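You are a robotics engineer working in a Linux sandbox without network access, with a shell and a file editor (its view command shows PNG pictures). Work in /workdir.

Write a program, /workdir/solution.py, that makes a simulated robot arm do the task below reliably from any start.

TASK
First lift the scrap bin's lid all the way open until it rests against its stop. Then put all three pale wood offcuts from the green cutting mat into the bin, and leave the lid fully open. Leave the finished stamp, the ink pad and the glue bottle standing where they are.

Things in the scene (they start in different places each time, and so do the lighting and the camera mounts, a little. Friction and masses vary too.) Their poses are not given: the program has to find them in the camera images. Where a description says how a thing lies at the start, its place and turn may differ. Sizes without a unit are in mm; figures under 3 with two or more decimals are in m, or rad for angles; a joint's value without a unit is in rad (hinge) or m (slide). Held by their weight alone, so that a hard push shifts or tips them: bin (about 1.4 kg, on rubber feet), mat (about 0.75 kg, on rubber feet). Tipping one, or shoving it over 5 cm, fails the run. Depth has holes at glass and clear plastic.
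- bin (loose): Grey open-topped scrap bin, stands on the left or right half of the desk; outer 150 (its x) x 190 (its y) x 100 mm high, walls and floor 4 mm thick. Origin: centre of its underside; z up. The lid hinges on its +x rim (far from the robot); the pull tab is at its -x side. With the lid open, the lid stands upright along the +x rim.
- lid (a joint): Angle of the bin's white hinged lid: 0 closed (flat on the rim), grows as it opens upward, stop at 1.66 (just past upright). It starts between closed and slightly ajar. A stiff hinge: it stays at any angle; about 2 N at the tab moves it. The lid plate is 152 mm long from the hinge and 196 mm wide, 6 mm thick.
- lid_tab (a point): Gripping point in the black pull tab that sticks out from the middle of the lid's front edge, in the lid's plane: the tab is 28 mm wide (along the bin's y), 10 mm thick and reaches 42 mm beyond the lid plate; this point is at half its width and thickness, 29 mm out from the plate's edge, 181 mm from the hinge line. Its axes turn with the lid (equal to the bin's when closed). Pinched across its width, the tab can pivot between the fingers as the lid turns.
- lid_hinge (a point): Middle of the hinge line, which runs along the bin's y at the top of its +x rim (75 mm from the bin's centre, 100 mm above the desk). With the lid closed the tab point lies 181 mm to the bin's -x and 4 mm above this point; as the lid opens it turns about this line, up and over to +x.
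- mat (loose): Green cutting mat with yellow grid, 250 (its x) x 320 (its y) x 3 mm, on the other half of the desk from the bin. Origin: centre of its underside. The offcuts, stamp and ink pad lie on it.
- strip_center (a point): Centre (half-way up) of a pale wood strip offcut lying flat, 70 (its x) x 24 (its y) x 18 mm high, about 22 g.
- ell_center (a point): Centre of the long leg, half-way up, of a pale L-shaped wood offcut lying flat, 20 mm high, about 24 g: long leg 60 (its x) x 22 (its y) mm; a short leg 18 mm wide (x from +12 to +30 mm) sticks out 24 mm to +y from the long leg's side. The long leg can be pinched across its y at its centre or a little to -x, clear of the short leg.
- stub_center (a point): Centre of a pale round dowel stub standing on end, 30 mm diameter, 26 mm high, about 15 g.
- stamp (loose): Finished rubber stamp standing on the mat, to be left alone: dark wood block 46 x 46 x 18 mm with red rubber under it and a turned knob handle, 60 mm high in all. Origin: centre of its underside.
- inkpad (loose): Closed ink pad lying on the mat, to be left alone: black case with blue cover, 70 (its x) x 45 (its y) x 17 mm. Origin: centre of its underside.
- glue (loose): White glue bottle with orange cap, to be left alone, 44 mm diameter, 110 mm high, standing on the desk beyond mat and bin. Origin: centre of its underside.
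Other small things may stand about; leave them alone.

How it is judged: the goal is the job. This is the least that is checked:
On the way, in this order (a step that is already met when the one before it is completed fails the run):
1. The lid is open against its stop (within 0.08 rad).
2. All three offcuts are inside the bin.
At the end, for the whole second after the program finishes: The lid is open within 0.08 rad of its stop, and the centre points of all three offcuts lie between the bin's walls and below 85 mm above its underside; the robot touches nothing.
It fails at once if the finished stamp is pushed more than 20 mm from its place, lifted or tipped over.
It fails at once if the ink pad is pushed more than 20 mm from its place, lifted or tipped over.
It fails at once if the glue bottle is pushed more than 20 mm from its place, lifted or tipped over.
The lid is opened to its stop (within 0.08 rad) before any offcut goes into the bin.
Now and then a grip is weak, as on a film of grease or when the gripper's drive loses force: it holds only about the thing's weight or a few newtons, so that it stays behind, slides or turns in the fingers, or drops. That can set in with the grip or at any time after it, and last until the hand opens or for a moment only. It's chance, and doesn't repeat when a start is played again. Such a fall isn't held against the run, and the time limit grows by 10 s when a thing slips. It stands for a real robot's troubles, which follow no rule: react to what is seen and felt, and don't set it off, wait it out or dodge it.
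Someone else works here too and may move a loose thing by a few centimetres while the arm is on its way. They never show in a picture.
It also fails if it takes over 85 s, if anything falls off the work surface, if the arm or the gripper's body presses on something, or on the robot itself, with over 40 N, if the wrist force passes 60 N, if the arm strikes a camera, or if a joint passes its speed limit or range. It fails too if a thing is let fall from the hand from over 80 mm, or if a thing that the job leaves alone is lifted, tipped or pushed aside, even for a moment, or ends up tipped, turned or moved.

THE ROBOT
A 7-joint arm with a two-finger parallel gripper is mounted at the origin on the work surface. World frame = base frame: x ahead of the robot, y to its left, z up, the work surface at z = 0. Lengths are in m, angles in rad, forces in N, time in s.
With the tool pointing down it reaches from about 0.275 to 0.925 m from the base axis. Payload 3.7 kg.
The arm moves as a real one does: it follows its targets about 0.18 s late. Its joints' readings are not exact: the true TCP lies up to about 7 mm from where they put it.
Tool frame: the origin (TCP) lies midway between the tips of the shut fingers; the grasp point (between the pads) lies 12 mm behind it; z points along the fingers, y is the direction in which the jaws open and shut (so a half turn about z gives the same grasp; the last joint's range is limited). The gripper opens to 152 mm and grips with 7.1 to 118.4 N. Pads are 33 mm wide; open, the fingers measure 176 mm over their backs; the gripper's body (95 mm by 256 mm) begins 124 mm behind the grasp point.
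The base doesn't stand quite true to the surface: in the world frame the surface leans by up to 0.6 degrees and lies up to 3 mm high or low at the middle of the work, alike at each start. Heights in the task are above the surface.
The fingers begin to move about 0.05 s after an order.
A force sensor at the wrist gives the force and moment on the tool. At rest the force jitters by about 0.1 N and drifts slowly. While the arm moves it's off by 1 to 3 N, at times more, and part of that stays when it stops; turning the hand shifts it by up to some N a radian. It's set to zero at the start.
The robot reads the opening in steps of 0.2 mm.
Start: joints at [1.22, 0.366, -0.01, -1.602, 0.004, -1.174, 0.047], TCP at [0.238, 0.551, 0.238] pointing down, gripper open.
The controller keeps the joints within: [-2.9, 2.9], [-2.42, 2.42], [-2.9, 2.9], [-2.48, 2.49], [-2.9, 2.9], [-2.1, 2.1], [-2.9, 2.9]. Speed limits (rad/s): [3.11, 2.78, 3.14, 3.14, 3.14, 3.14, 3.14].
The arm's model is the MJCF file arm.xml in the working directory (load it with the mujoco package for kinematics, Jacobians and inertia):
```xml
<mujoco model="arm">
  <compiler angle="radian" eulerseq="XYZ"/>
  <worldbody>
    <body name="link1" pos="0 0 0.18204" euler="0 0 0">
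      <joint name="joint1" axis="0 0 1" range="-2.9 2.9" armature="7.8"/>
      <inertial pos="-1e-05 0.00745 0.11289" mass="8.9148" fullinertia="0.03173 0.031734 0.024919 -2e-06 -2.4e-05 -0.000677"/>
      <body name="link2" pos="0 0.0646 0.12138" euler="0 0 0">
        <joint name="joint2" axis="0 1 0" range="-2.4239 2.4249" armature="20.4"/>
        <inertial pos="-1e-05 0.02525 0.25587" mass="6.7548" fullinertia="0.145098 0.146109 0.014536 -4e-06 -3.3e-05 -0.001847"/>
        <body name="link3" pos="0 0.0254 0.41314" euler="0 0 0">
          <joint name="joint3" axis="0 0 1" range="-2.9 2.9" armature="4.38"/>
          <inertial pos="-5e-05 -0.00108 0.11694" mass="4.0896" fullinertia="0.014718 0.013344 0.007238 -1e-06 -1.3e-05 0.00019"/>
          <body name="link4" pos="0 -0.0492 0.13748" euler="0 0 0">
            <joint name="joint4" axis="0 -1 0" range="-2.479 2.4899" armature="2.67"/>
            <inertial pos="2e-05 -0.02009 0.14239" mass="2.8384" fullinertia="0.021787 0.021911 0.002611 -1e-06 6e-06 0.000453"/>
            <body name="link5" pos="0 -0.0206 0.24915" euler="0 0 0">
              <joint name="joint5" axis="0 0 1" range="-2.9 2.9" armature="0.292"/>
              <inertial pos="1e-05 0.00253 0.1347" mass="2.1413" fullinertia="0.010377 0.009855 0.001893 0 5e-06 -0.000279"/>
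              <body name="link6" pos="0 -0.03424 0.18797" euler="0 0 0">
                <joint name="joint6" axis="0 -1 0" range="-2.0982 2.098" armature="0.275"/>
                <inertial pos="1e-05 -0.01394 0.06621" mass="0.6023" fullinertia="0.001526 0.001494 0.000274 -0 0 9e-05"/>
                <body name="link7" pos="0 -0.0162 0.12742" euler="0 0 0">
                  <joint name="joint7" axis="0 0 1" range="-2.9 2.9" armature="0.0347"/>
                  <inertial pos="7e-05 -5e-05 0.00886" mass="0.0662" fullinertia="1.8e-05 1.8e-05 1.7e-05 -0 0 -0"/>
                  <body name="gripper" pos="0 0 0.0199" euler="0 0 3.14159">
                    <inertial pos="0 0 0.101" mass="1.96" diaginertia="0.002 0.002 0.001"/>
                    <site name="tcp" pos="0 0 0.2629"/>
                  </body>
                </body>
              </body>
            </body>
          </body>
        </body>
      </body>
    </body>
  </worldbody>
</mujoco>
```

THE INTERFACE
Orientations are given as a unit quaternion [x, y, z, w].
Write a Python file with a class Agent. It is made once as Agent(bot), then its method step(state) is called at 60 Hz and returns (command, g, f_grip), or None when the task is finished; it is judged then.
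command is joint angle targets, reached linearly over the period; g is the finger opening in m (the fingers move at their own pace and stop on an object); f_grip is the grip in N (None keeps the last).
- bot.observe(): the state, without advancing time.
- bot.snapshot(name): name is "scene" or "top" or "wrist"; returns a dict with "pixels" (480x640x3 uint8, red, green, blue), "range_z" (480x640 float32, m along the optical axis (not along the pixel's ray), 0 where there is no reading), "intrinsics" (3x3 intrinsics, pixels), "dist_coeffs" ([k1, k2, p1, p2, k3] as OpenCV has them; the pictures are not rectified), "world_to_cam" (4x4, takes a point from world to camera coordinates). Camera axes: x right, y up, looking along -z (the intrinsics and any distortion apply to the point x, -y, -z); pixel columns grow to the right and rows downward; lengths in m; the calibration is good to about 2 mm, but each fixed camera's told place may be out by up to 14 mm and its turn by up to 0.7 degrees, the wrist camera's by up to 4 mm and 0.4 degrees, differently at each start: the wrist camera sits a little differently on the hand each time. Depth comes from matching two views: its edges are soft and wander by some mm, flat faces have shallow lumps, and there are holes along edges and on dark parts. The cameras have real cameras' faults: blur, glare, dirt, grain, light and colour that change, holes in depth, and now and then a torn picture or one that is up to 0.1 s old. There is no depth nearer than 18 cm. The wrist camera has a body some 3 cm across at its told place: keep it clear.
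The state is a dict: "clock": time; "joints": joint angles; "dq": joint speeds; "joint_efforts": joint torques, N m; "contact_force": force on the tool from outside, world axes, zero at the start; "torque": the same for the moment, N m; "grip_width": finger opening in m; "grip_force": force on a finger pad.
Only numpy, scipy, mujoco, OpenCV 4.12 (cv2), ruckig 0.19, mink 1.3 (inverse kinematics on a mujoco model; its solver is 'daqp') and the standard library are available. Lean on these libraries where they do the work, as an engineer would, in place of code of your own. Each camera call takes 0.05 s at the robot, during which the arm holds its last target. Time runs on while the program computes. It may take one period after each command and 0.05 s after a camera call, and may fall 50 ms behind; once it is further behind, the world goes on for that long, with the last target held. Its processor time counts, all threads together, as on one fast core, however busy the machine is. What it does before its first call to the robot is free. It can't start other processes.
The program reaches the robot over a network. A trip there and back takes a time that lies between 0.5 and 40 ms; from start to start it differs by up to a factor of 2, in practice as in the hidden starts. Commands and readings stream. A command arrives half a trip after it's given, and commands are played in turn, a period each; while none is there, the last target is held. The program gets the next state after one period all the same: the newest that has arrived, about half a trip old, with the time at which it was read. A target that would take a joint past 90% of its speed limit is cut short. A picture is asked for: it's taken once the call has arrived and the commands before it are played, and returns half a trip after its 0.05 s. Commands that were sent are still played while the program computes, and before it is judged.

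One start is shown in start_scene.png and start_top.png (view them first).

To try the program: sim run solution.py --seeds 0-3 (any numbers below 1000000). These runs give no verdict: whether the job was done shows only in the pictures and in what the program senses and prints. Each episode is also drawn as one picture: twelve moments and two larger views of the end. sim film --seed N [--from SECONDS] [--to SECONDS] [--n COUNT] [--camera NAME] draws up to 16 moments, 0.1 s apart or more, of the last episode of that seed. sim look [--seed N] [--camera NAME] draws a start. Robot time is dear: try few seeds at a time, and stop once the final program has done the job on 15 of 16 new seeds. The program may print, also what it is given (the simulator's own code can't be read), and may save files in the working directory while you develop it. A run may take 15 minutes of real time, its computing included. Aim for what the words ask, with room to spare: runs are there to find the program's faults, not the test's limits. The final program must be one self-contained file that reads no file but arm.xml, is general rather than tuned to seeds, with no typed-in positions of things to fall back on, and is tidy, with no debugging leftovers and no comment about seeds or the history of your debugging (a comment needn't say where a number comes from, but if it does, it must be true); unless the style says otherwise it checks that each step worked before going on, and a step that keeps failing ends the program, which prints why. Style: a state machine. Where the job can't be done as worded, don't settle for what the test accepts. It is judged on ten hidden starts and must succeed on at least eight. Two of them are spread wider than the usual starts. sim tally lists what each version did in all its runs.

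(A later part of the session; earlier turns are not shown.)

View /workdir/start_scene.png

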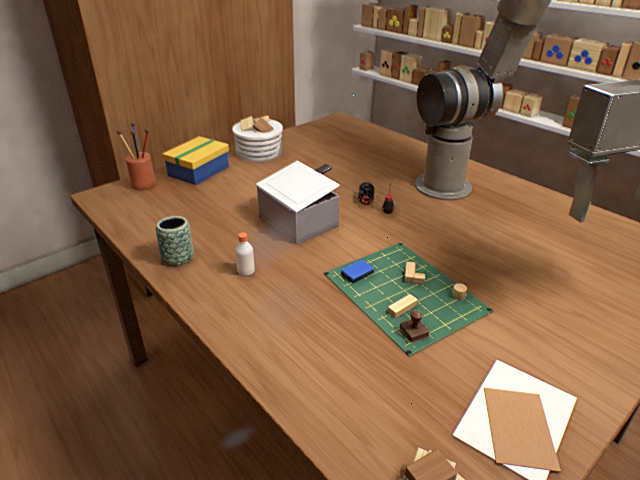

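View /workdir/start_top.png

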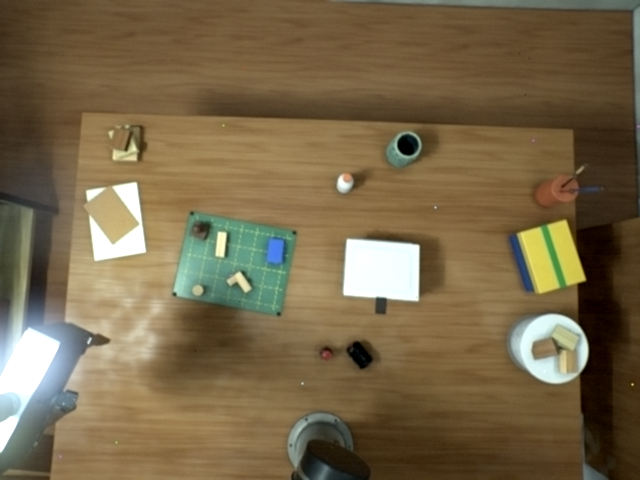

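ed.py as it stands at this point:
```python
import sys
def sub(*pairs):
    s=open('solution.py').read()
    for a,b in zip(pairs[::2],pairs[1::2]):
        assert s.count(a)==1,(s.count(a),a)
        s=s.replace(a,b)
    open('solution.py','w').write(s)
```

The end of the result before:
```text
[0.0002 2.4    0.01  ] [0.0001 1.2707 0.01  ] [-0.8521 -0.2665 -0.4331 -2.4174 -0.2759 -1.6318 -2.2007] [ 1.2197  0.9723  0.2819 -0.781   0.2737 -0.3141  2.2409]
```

```bash
cd /workdir; sed -n '1,70p' solution.py; sed -n '/^class Failure/,$p' solution.py; awk 'length>110' solution.py
```

```text
"""Open the scrap bin's lid, then move the three offcuts from the mat into the bin.

The top camera finds the bin and the mat roughly; everything the hand touches is measured
again with the wrist camera just before. The job itself is the state machine in Agent.

A hand pose is the vector (x, y, z, yaw, lean) of the TCP. The tool points down, yaw is the
heading of its x axis (the side the wrist camera is on), and lean tips the hand's top backwards.
"""
from dataclasses import dataclass, replace
from itertools import product

import cv2
import mink
import mujoco
import numpy as np
import ruckig
from scipy import ndimage
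from scipy.optimize import least_squares
from scipy.spatial import KDTree
from scipy.spatial.transform import Rotation

DT = 1 / 60
UP = np.array([0.0, 0.0, 1.0, 0.0, 0.0])

# The hand.
JAW_MAX = 0.152
GRASP_DEPTH = 0.012         # grasp point behind the TCP
PAD_HALF = 0.0165
PAD_LENGTH = 0.046
EMPTY_WIDTH = 0.010         # jaws closer than this hold nothing
MAX_TWIST = 2.6             # hand yaw relative to the arm's plane
SHOULDER = np.array([0.0, 0.0, 0.303])
WRIST_REACH = (0.37, 0.95)  # from the shoulder
TOOL_LENGTH = 0.41          # from the wrist's pitch joint to the TCP

# The bin, in its own frame.
BIN_HALF = np.array([0.075, 0.095])
BIN_HEIGHT = 0.100
WALL = 0.004
HINGE = np.array([0.075, 0.0, 0.100])
LID_SIZE = np.array([0.152, 0.196])
LID_STOP = 1.66
TAB_POINT = np.array([-0.181, 0.0, 0.004])      # from the hinge, lid closed
TAB_WIDTH = 0.028
# Plates as (centre, half size): walls and hinge barrel in the bin's frame;
# the lid, its raised panel and the tab in the lid's.
WALL_PLATES = np.array([[[s * 0.073, 0, 0.05], [0.002, 0.095, 0.05]] for s in (-1, 1)]
                       + [[[0, s * 0.093, 0.05], [0.075, 0.002, 0.05]] for s in (-1, 1)]
                       + [[HINGE, [0.005, 0.085, 0.003]]])
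LID_PLATES = np.array([[[-0.076, 0, 0.004], [0.076, 0.098, 0.003]],
                       [[-0.076, 0, 0.005], [0.056, 0.078, 0.004]],
                       [[-0.173, 0, 0.004], [0.021, 0.014, 0.005]]])

MAT_SIZE = np.array([0.250, 0.320])
OFFCUT_COUNT = 3
OFFCUT_VOLUMES = (18.4e-6, 30.2e-6, 35.0e-6)    # stub, strip, ell

# How the work is done.
FAST, BRISK, SLOW = 0.55, 0.25, 0.07            # m/s
TAB_GRIP, OFFCUT_GRIP = 7.5, 14.0               # N
BUMP_FORCE = 7.0
LEAN = 0.18                 # keeps the wrist camera off the open lid and the bin in view
AT_STOP, STILL_OPEN = 0.02, 0.045               # how far short of the stop the lid may measure
STEEP_LID = 1.15            # beyond this the lid is edge-on to a hand above the tab
TIP_GAP = 0.0065            # fingertips above the mat when they grip
MAX_RELEASE_Z = 0.078
TRAVEL_Z = 0.160            # clears everything but the open lid, also with an offcut in hand
OVER_LID_Z = 0.330


class Failure(Exception):
    pass


class Agent:
    """Each state is a generator that yields commands and returns the next state (None: done).

    survey -> check_lid -> grip_tab -> swing_lid -> leave_lid -> check_lid
    -> search -> aim -> pick -> carry -> release -> check_bin -> aim ... -> done

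    A lid that is short of its stop goes to grip_tab again, or to push_lid if it is steep.
    An offcut that was missed goes back to aim, and one that was lost to search.
    """

    def __init__(self, bot):
        self.arm = Arm(bot.observe())
        self.top_camera = Camera(bot, "top", 1)
        self.wrist_camera = Camera(bot, "wrist", 2)
        self.mounting = np.zeros(3)
        self.bin = self.mat = self.clutter = None
        self.pending = []           # offcuts seen outside the bin
        self.target = self.grasp = None
        self.free_force = np.zeros(3)
        self.lid_move = None        # how the lid was last moved
        self.contents, self.volume, self.binned = np.zeros((0, 3)), 0.0, 0
        self.setbacks = {}
        self.commands = self.run()

    def step(self, state):
        self.arm.state = state
        return next(self.commands, None)

    def run(self):
        state = self.survey
        try:
            while state:
                state = yield from state()
            self.say("done: the lid is open and the offcuts are in the bin")
        except Failure as reason:
            self.say(f"giving up: {reason}")
            yield from self.arm.move(at_height(self.arm.pose, max(self.arm.pose[2], TRAVEL_Z)), BRISK)
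        yield from self.arm.settle()

    # Helpers.

    def say(self, text):
        print(f"[{self.arm.state['clock']:5.1f} s] {text}")

    def setback(self, what, allowed=4):
        """Count a failed step; one that keeps failing ends the program."""
        self.setbacks[what] = self.setbacks.get(what, 0) + 1
        if self.setbacks[what] > allowed:
            raise Failure(f"{what} ({self.setbacks[what]} times)")
        self.say(what)

    def travel(self, goal):
        opening = max(self.arm.width, self.arm.opening)
        for pose in plan_route(self.arm.pose, goal, opening, self.bin):
            yield from self.arm.move(pose)

    def look(self):
        """A wrist view from rest, without the hand and what it holds."""
        while True:
            yield from self.arm.settle()
            points, colours, eye = self.wrist_camera.capture()
            rotation, position = self.arm.tool_frame()
            shift = rotation @ self.mounting
            x, y, z = ((points - shift - position) @ rotation).T
            half = self.arm.width / 2
            hand = (np.abs(x) < 0.03) & (np.abs(y) > half - 0.005) & (np.abs(y) < half + 0.045) & (z < 0.015)
            if self.arm.opening == 0:
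                hand |= (np.abs(x) < 0.06) & (np.abs(y) < half + 0.04) & (z < 0.045)
            view = make_view(points[~hand] - shift, colours[~hand], eye - shift)
            if view:
                return view
            self.setback("the wrist camera does not see the desk")

    def look_at_bin(self):
        """Measure the bin anew. Returns the view and how far the bin is from where it was."""
        while True:
            view = yield from self.look()
            seen = fit_bin(view, self.bin)
            if seen:
                moved = np.linalg.norm(seen.tab_pose(seen.lid)[:3] - self.bin.tab_pose(self.bin.lid)[:3])
                self.bin = seen
                return view, moved
            self.setback("the wrist view does not match the bin", 6)

    def offcuts_in(self, view):
        """The offcuts in a view. Whatever stood off the mat at the start is not one."""
        return [offcut for offcut in find_offcuts(view, self.bin)
                if self.clutter.query(offcut.centre)[0] > 0.02]

    def over_bin(self):
        return self.bin.hand_pose([-0.05, 0.0, TRAVEL_Z])

    def dropped(self):
        return self.arm.width < EMPTY_WIDTH

    # States.

    def survey(self):
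        """Find bin and mat from above, and check the wrist camera against the fingers."""
        yield from self.arm.wait(DT)
        view = make_view(*self.top_camera.capture())
        self.bin, self.mat = (find_bin(view), find_mat(view)) if view else (None, None)
        if self.bin is None or self.mat is None:
            self.setback("the top camera does not show the bin and the mat", 8)
            return self.survey
        centre, heading = self.mat
        raised = view.points[view.points[:, 2] > 0.02]
        off_mat = (np.abs((raised[:, :2] - centre) @ rot_z(heading)[:2, :2]) > MAT_SIZE / 2 + 0.02).any(axis=1)
        off_bin = (np.abs(self.bin.from_desk(raised)[:, :2]) > [0.14, 0.12]).any(axis=1)
        self.clutter = KDTree(thin_out(raised[off_mat & off_bin], 0.01)[:, :2])
        rotation, position = self.arm.tool_frame()
        errors = [mounting_error((self.wrist_camera.capture()[0] - position) @ rotation, self.arm.width)
                  for _ in range(3)]
        errors = [error for error in errors if error is not None]
        if errors:
            self.mounting = np.median(errors, axis=0)
        return self.check_lid

    def check_lid(self):
        """Measure the lid's angle from outside its sweep."""
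        self.arm.opening = JAW_MAX
        yield from self.travel(self.bin.hand_pose([-0.10, 0.0, 0.27]))
        yield from self.look_at_bin()
        self.say(f"lid at {self.bin.lid:.2f} rad")
        if self.bin.lid > LID_STOP - (STILL_OPEN if self.lid_move == "push" else AT_STOP):
            return self.search if self.binned < OFFCUT_COUNT else self.check_bin
        if self.lid_move:
            self.setback("the lid is not at its stop")
        return self.push_lid if self.bin.lid > STEEP_LID else self.grip_tab

    def push_lid(self):
        """Push a steep lid the rest of the way, with the shut fingertips against the tab."""
        arm = self.arm
        self.lid_move = "push"
        goal = self.bin.hand_pose(HINGE + rot_y(LID_STOP + 0.01) @ [-0.165, 0.0, -0.001])
        goal[:3] -= PAD_HALF * tool_rotation(goal)[:, 0]
        ahead = np.r_[np.cos(self.bin.yaw), np.sin(self.bin.yaw), 0, 0, 0]
        start = goal - (0.2 * (LID_STOP - self.bin.lid) + 0.015) * ahead
        arm.opening = 0.0
        yield from arm.move(start, BRISK)
        yield from arm.jaws(0.0)
        yield from arm.move(goal, 0.04)
        yield from arm.settle()
        self.bin.lid = LID_STOP
        yield from arm.move(goal - 0.05 * ahead, BRISK)
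        return self.check_lid

    def grip_tab(self):
        """Straddle the tab, measuring the bin again just above it and before closing."""
        arm = self.arm
        arm.opening = 0.11
        hover = self.bin.tab_pose(self.bin.lid) + 0.030 * UP
        yield from arm.move(at_height(arm.pose, max(arm.pose[2], hover[2])), BRISK)
        yield from arm.move(at_height(hover, min(arm.pose[2], hover[2] + 0.02)), BRISK)
        yield from arm.move(hover, BRISK)
        _, moved = yield from self.look_at_bin()
        if moved < 0.008:
            if not (yield from arm.descend(self.bin.tab_pose(self.bin.lid), SLOW)):
                self.setback("bumped on the way to the tab")
                return self.leave_lid
            _, moved = yield from self.look_at_bin()
        if moved >= 0.008:
            self.setback("the bin has moved", 6)
            return self.grip_tab
        force, across = arm.force, tool_rotation(arm.pose)[:, 1]
        yield from arm.jaws(0.0, TAB_GRIP, lambda: give_way(arm.force - force, across))
        if abs(arm.width - TAB_WIDTH) > 0.005:
            self.setback("missed the tab")
            return self.leave_lid
        self.free_force = force
        return self.swing_lid

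    def swing_lid(self):
        """Take the tab along its arc, giving way to forces that do not turn the lid."""
        arm = self.arm
        self.lid_move = "swing"
        offset = arm.pose - self.bin.tab_pose(self.bin.lid)
        across = tool_rotation(arm.pose)[:, 1]
        near_stop = max(self.bin.lid, LID_STOP - 0.15)
        for start, goal, speed in ((self.bin.lid, near_stop, 0.40), (near_stop, LID_STOP + 0.025, 0.15)):
            for share in arm.progress([(goal - start, speed, 0.6)]):
                angle = start + share * (goal - start)
                if arm.width < TAB_WIDTH - 0.006:
                    self.setback("the tab slipped out of the fingers")
                    return self.leave_lid
                force = arm.force - self.free_force
                if np.linalg.norm(force) > 25:
                    self.setback("the lid resists")
                    return self.leave_lid
                outward = rot_z(self.bin.yaw) @ rot_y(angle) @ [-1.0, 0.0, 0.0]
                # Lean on the hinge a little: pulling on it would take the bin's weight off its feet.
                offset += give_way(force, across) + give_way(force - 3.0 * np.sin(angle) * outward, outward)
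                self.bin.lid = min(angle, LID_STOP)
                yield arm.command(self.bin.tab_pose(angle) + offset)
        yield from arm.settle()
        return self.leave_lid

    def leave_lid(self):
        yield from self.arm.jaws(TAB_WIDTH + 0.03)
        yield from self.arm.move(at_height(self.arm.pose, OVER_LID_Z), BRISK)
        return self.check_lid

    def search(self):
        """Look for offcuts from above: on the mat, then wherever one may have fallen."""
        self.arm.opening = JAW_MAX
        mat, scrap_bin = self.mat[0], np.array([self.bin.x, self.bin.y])
        between = (mat + scrap_bin) / 2
        for place in (mat, between - [0.08, 0], scrap_bin + [0.10, 0], mat + [0.15, 0]):
            yield from self.travel(make_pose([max(0.36, place[0] - 0.07), place[1], OVER_LID_Z], 0.0))
            view = yield from self.look()
            self.pending = self.offcuts_in(view)
            if self.pending:
                self.say(f"{len(self.pending)} offcut(s) in sight")
                return self.aim
        if self.volume > 0.87 * sum(OFFCUT_VOLUMES):
            self.binned = OFFCUT_COUNT
        else:
            self.setback("an offcut is neither in the bin nor to be seen outside", 1)
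        return self.check_bin

    def aim(self):
        """Hover over the offcut that is best to grasp until it is seen right below the hand."""
        arm = self.arm
        plans = [(offcut, plan_grasp(offcut, self.bin, arm.pose[3])) for offcut in self.pending]
        plans = [plan for plan in plans if plan[1]]
        if not plans:
            self.setback("no room for the fingers around any offcut", 2)
            return self.search
        self.target, self.grasp = min(plans, key=lambda plan: plan[1].width + 0.01 * abs(plan[1].pose[3] - arm.pose[3]))
        self.pending = [offcut for offcut in self.pending if offcut is not self.target]
        arm.opening = JAW_MAX
        yield from self.travel(self.grasp.hover)
        while True:
            view = yield from self.look()
            seen = [offcut for offcut in self.offcuts_in(view)
                    if np.linalg.norm(offcut.centre - self.target.centre) < 0.06]
            if not seen:
                self.setback("the offcut is not where it was")
                return self.search
            self.target = min(seen, key=lambda offcut: np.linalg.norm(offcut.centre - self.target.centre))
            self.grasp = plan_grasp(self.target, self.bin, arm.pose[3])
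            if self.grasp is None:
                self.setback("no room for the fingers around the offcut")
                return self.aim if self.pending else self.search
            change = self.grasp.hover - arm.pose
            if np.linalg.norm(change[:2]) < 0.015 and np.abs(change[3:]).max() < 0.3:
                return self.pick
            self.setback("the offcut needs another approach", 8)
            yield from self.travel(self.grasp.hover)

    def pick(self):
        """Stop just above the offcut for a last look, then go down, grip it and lift it."""
        arm, grasp, offcut = self.arm, self.grasp, self.target
        arm.opening = grasp.opening
        yield from arm.move(grasp.hover)
        yield from arm.jaws(grasp.opening, within=0.04)
        above = at_height(grasp.pose, offcut.floor + max(offcut.height, 0.026) + 0.008)
        if not (yield from arm.descend(above, BRISK)):
            self.setback("bumped on the way to the offcut")
        elif not still_there(offcut, (yield from self.look())):
            self.setback("the offcut has moved")
        elif not (yield from arm.descend(grasp.pose, SLOW)):
            self.setback("bumped on the way to the offcut")
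        else:
            yield from arm.jaws(0.0, OFFCUT_GRIP)
            if abs(arm.width - grasp.width) < 0.010 and not self.dropped():
                yield from arm.move(at_height(arm.pose, TRAVEL_Z), BRISK, self.dropped)
                if not self.dropped():
                    return self.carry
            self.setback("the fingers do not hold the offcut", 6)
            yield from arm.jaws(grasp.opening)
        yield from arm.move(at_height(arm.pose, TRAVEL_Z), BRISK)
        self.pending.append(offcut)
        return self.aim

    def carry(self):
        """Bring the offcut over the bin, measuring the bin again when there."""
        yield from self.travel(self.over_bin())
        if self.dropped():
            self.setback("the offcut slipped out of the fingers")
            return self.check_bin
        _, moved = yield from self.look_at_bin()
        if moved > 0.02:
            self.setback("the bin has moved", 6)
            return self.carry
        return self.release

    def release(self):
        """Lower the offcut into the bin, or until it touches what lies there, and let go."""
        arm = self.arm
        goal = plan_drop(self.bin, self.contents, arm.width)
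        yield from arm.move(at_height(goal, arm.pose[2]), BRISK)
        arrived = yield from arm.descend(goal, BRISK, self.dropped)
        if self.dropped():
            self.setback("the offcut slipped out of the fingers")
        elif not arrived and self.bin.from_world(arm.pose[:3])[2] > MAX_RELEASE_Z + 0.008:
            self.setback("bumped on the way into the bin")
            return self.carry
        else:
            yield from arm.jaws(arm.width + 0.016)
        yield from arm.move(at_height(arm.pose, TRAVEL_Z), 0.35)
        return self.check_bin

    def check_bin(self):
        """See whether the bin's contents have grown and the lid is still open."""
        self.arm.opening = JAW_MAX
        yield from self.travel(self.over_bin())
        view, _ = yield from self.look_at_bin()
        self.contents, volume = bin_contents(view, self.bin)
        gain, self.volume = volume - self.volume, volume
        arrived = gain > min(OFFCUT_VOLUMES) / 2
        if arrived:
            self.binned += 1
        self.say(f"{self.binned} in the bin ({volume * 1e6:.0f} cm3), lid at {self.bin.lid:.2f} rad")
        if self.bin.lid < LID_STOP - STILL_OPEN - 0.015:
            self.setback("the lid has come off its stop", 2)
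            return self.check_lid
        if self.binned >= OFFCUT_COUNT and not self.pending:
            return None
        return self.aim if self.pending and arrived else self.search
        for shift in np.arange(min(-0.012, along.min() + 0.012), max(0.012, along.max() - 0.012) + 1e-4, 0.002):
        off_mat = (np.abs((raised[:, :2] - centre) @ rot_z(heading)[:2, :2]) > MAT_SIZE / 2 + 0.02).any(axis=1)
        self.target, self.grasp = min(plans, key=lambda plan: plan[1].width + 0.01 * abs(plan[1].pose[3] - arm.pose[3]))
```

```bash
cd /workdir; export OPENBLAS_NUM_THREADS=1; cat > e12.py <<'E'
from ed import sub
sub('BIN_HEIGHT = 0.100\n','',
'''        for shift in np.arange(min(-0.012, along.min() + 0.012), max(0.012, along.max() - 0.012) + 1e-4, 0.002):
''','''        first, last = min(-0.012, along.min() + 0.012), max(0.012, along.max() - 0.012)
        for shift in np.arange(first, last + 1e-4, 0.002):
''',
'''        off_mat = (np.abs((raised[:, :2] - centre) @ rot_z(heading)[:2, :2]) > MAT_SIZE / 2 + 0.02).any(axis=1)
''','''        on_mat_axes = (raised[:, :2] - centre) @ rot_z(heading)[:2, :2]
        off_mat = (np.abs(on_mat_axes) > MAT_SIZE / 2 + 0.02).any(axis=1)
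''',
'''        self.target, self.grasp = min(plans, key=lambda plan: plan[1].width + 0.01 * abs(plan[1].pose[3] - arm.pose[3]))
''','''        self.target, self.grasp = min(
            plans, key=lambda plan: plan[1].width + 0.01 * abs(plan[1].pose[3] - arm.pose[3]))
''',
'''            self.mounting = np.median(errors, axis=0)
''','''            self.mounting = np.median(errors, axis=0)
        else:
            self.say("the finger pads are not seen: taking the wrist camera's place as told")
''',
'''AT_STOP, STILL_OPEN = 0.02, 0.045               # how far short of the stop the lid may measure
''','''# How far short of its stop the lid may measure: after a swing, after a push, and later on.
SHORT_SWUNG, SHORT_PUSHED, SHORT_LATER = 0.02, 0.045, 0.06
''','(STILL_OPEN if self.lid_move == "push" else AT_STOP)','(SHORT_PUSHED if self.lid_move == "push" else SHORT_SWUNG)',
'STILL_OPEN - 0.015','SHORT_LATER')
E
python e12.py; for s in $(seq 500 523); do sim look --seed $s --camera top; done > looks.txt; python - <<'E'
import cv2,numpy as np,solution as S
T=[]
for l in open('looks.txt'):
    im=cv2.imread(l.split()[-1]);c=cv2.blur(im,(3,3))[...,::-1].reshape(-1,3).astype('f4');m=S.is_green(c).reshape(480,640).astype('u1')
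    n,lab,st,_=cv2.connectedComponentsWithStats(m[130:400,80:520]);k=1+st[1:,4].argmax();g=np.median(im[130:400,80:520][lab==k],0)
    print(st[k,4],round(g[1]/g[2],2),round(g[1]/g[0],2),end=' | ');T.append(im[130:400,120:520])
cv2.imwrite('m.png',np.vstack([np.hstack(T[i:i+4]) for i in range(0,24,4)]))
E
sim run solution.py --seeds 100-103
```

View /workdir/m.png

```text
7296 1.39 1.3 | 8309 1.64 1.29 | 7390 1.56 1.29 | 7936 1.53 1.03 | 8606 1.63 1.19 | 8272 1.53 1.23 | 7708 1.31 1.1 | 7568 1.49 1.2 | 8587 1.62 1.34 | 8596 1.62 1.34 | 7415 1.34 1.23 | 7494 1.46 1.35 | 7934 1.59 1.35 | 8279 1.47 1.14 | 7577 1.49 1.27 | 8593 1.4 1.04 | 8029 1.58 1.28 | 8046 1.46 1.24 | 7395 1.42 1.17 | 7394 1.32 1.15 | 7118 1.38 1.15 | 7753 1.38 1.16 | 7046 1.26 1.4 | 7972 1.54 1.26 | seed 100: ran (59.31 s, 0.15 s of it while the program computed)
  peaks (forces smoothed over 0.04 s; joint_speed as a share of its limit): {'wrist_N': 8.36, 'joint_speed': 0.51}
  printed:
    [  2.8 s] lid at 0.02 rad
    [ 15.7 s] lid at 1.65 rad
    [ 18.1 s] 3 offcut(s) in sight
    [ 30.6 s] 1 in the bin (33 cm3), lid at 1.65 rad
    [ 43.9 s] 2 in the bin (49 cm3), lid at 1.65 rad
    [ 57.8 s] 3 in the bin (91 cm3), lid at 1.65 rad
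    [ 57.8 s] done: the lid is open and the offcuts are in the bin
seed 101: ran (59.2 s, 0.07 s of it while the program computed)
  peaks (forces smoothed over 0.04 s; joint_speed as a share of its limit): {'wrist_N': 7.45, 'joint_speed': 0.73}
  printed:
    [  3.7 s] lid at 0.11 rad
    [ 16.1 s] lid at 1.66 rad
    [ 18.6 s] 3 offcut(s) in sight
    [ 31.2 s] 1 in the bin (34 cm3), lid at 1.66 rad
    [ 44.4 s] 2 in the bin (48 cm3), lid at 1.66 rad
    [ 57.7 s] 3 in the bin (90 cm3), lid at 1.66 rad
    [ 57.7 s] done: the lid is open and the offcuts are in the bin
seed 102: ran (61.54 s, 0.07 s of it while the program computed)
  peaks (forces smoothed over 0.04 s; joint_speed as a share of its limit): {'wrist_N': 7.78, 'joint_speed': 0.57}; upsets: ['bin was moved 26 mm at 3.7 s']
  printed:
    [  3.0 s] lid at 0.02 rad
    [  4.9 s] the bin has moved
    [ 17.0 s] lid at 1.66 rad
    [ 19.1 s] 3 offcut(s) in sight
    [ 31.4 s] 1 in the bin (28 cm3), lid at 1.66 rad
    [ 45.3 s] 2 in the bin (46 cm3), lid at 1.66 rad
    [ 60.1 s] 3 in the bin (86 cm3), lid at 1.66 rad
    [ 60.1 s] done: the lid is open and the offcuts are in the bin
seed 103: ran (60.83 s, 0.12 s of it while the program computed)
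  peaks (forces smoothed over 0.04 s; joint_speed as a share of its limit): {'wrist_N': 8.08, 'joint_speed': 0.53}; upsets: ['bin was moved 18 mm at 4.2 s']
  printed:
    [  3.5 s] lid at 0.19 rad
    [  5.3 s] the bin has moved
    [ 16.9 s] lid at 1.66 rad
    [ 19.4 s] 3 offcut(s) in sight
    [ 31.6 s] 1 in the bin (28 cm3), lid at 1.66 rad
    [ 45.5 s] 2 in the bin (64 cm3), lid at 1.66 rad
    [ 59.3 s] 3 in the bin (80 cm3), lid at 1.66 rad
    [ 59.3 s] done: the lid is open and the offcuts are in the bin
seed 100 drawn, picture: /workdir/pics/film_19_100.png
seed 101 drawn, picture: /workdir/pics/film_19_101.png
seed 102 drawn, picture: /workdir/pics/film_19_102.png
seed 103 drawn, picture: /workdir/pics/film_19_103.png
4 run
```

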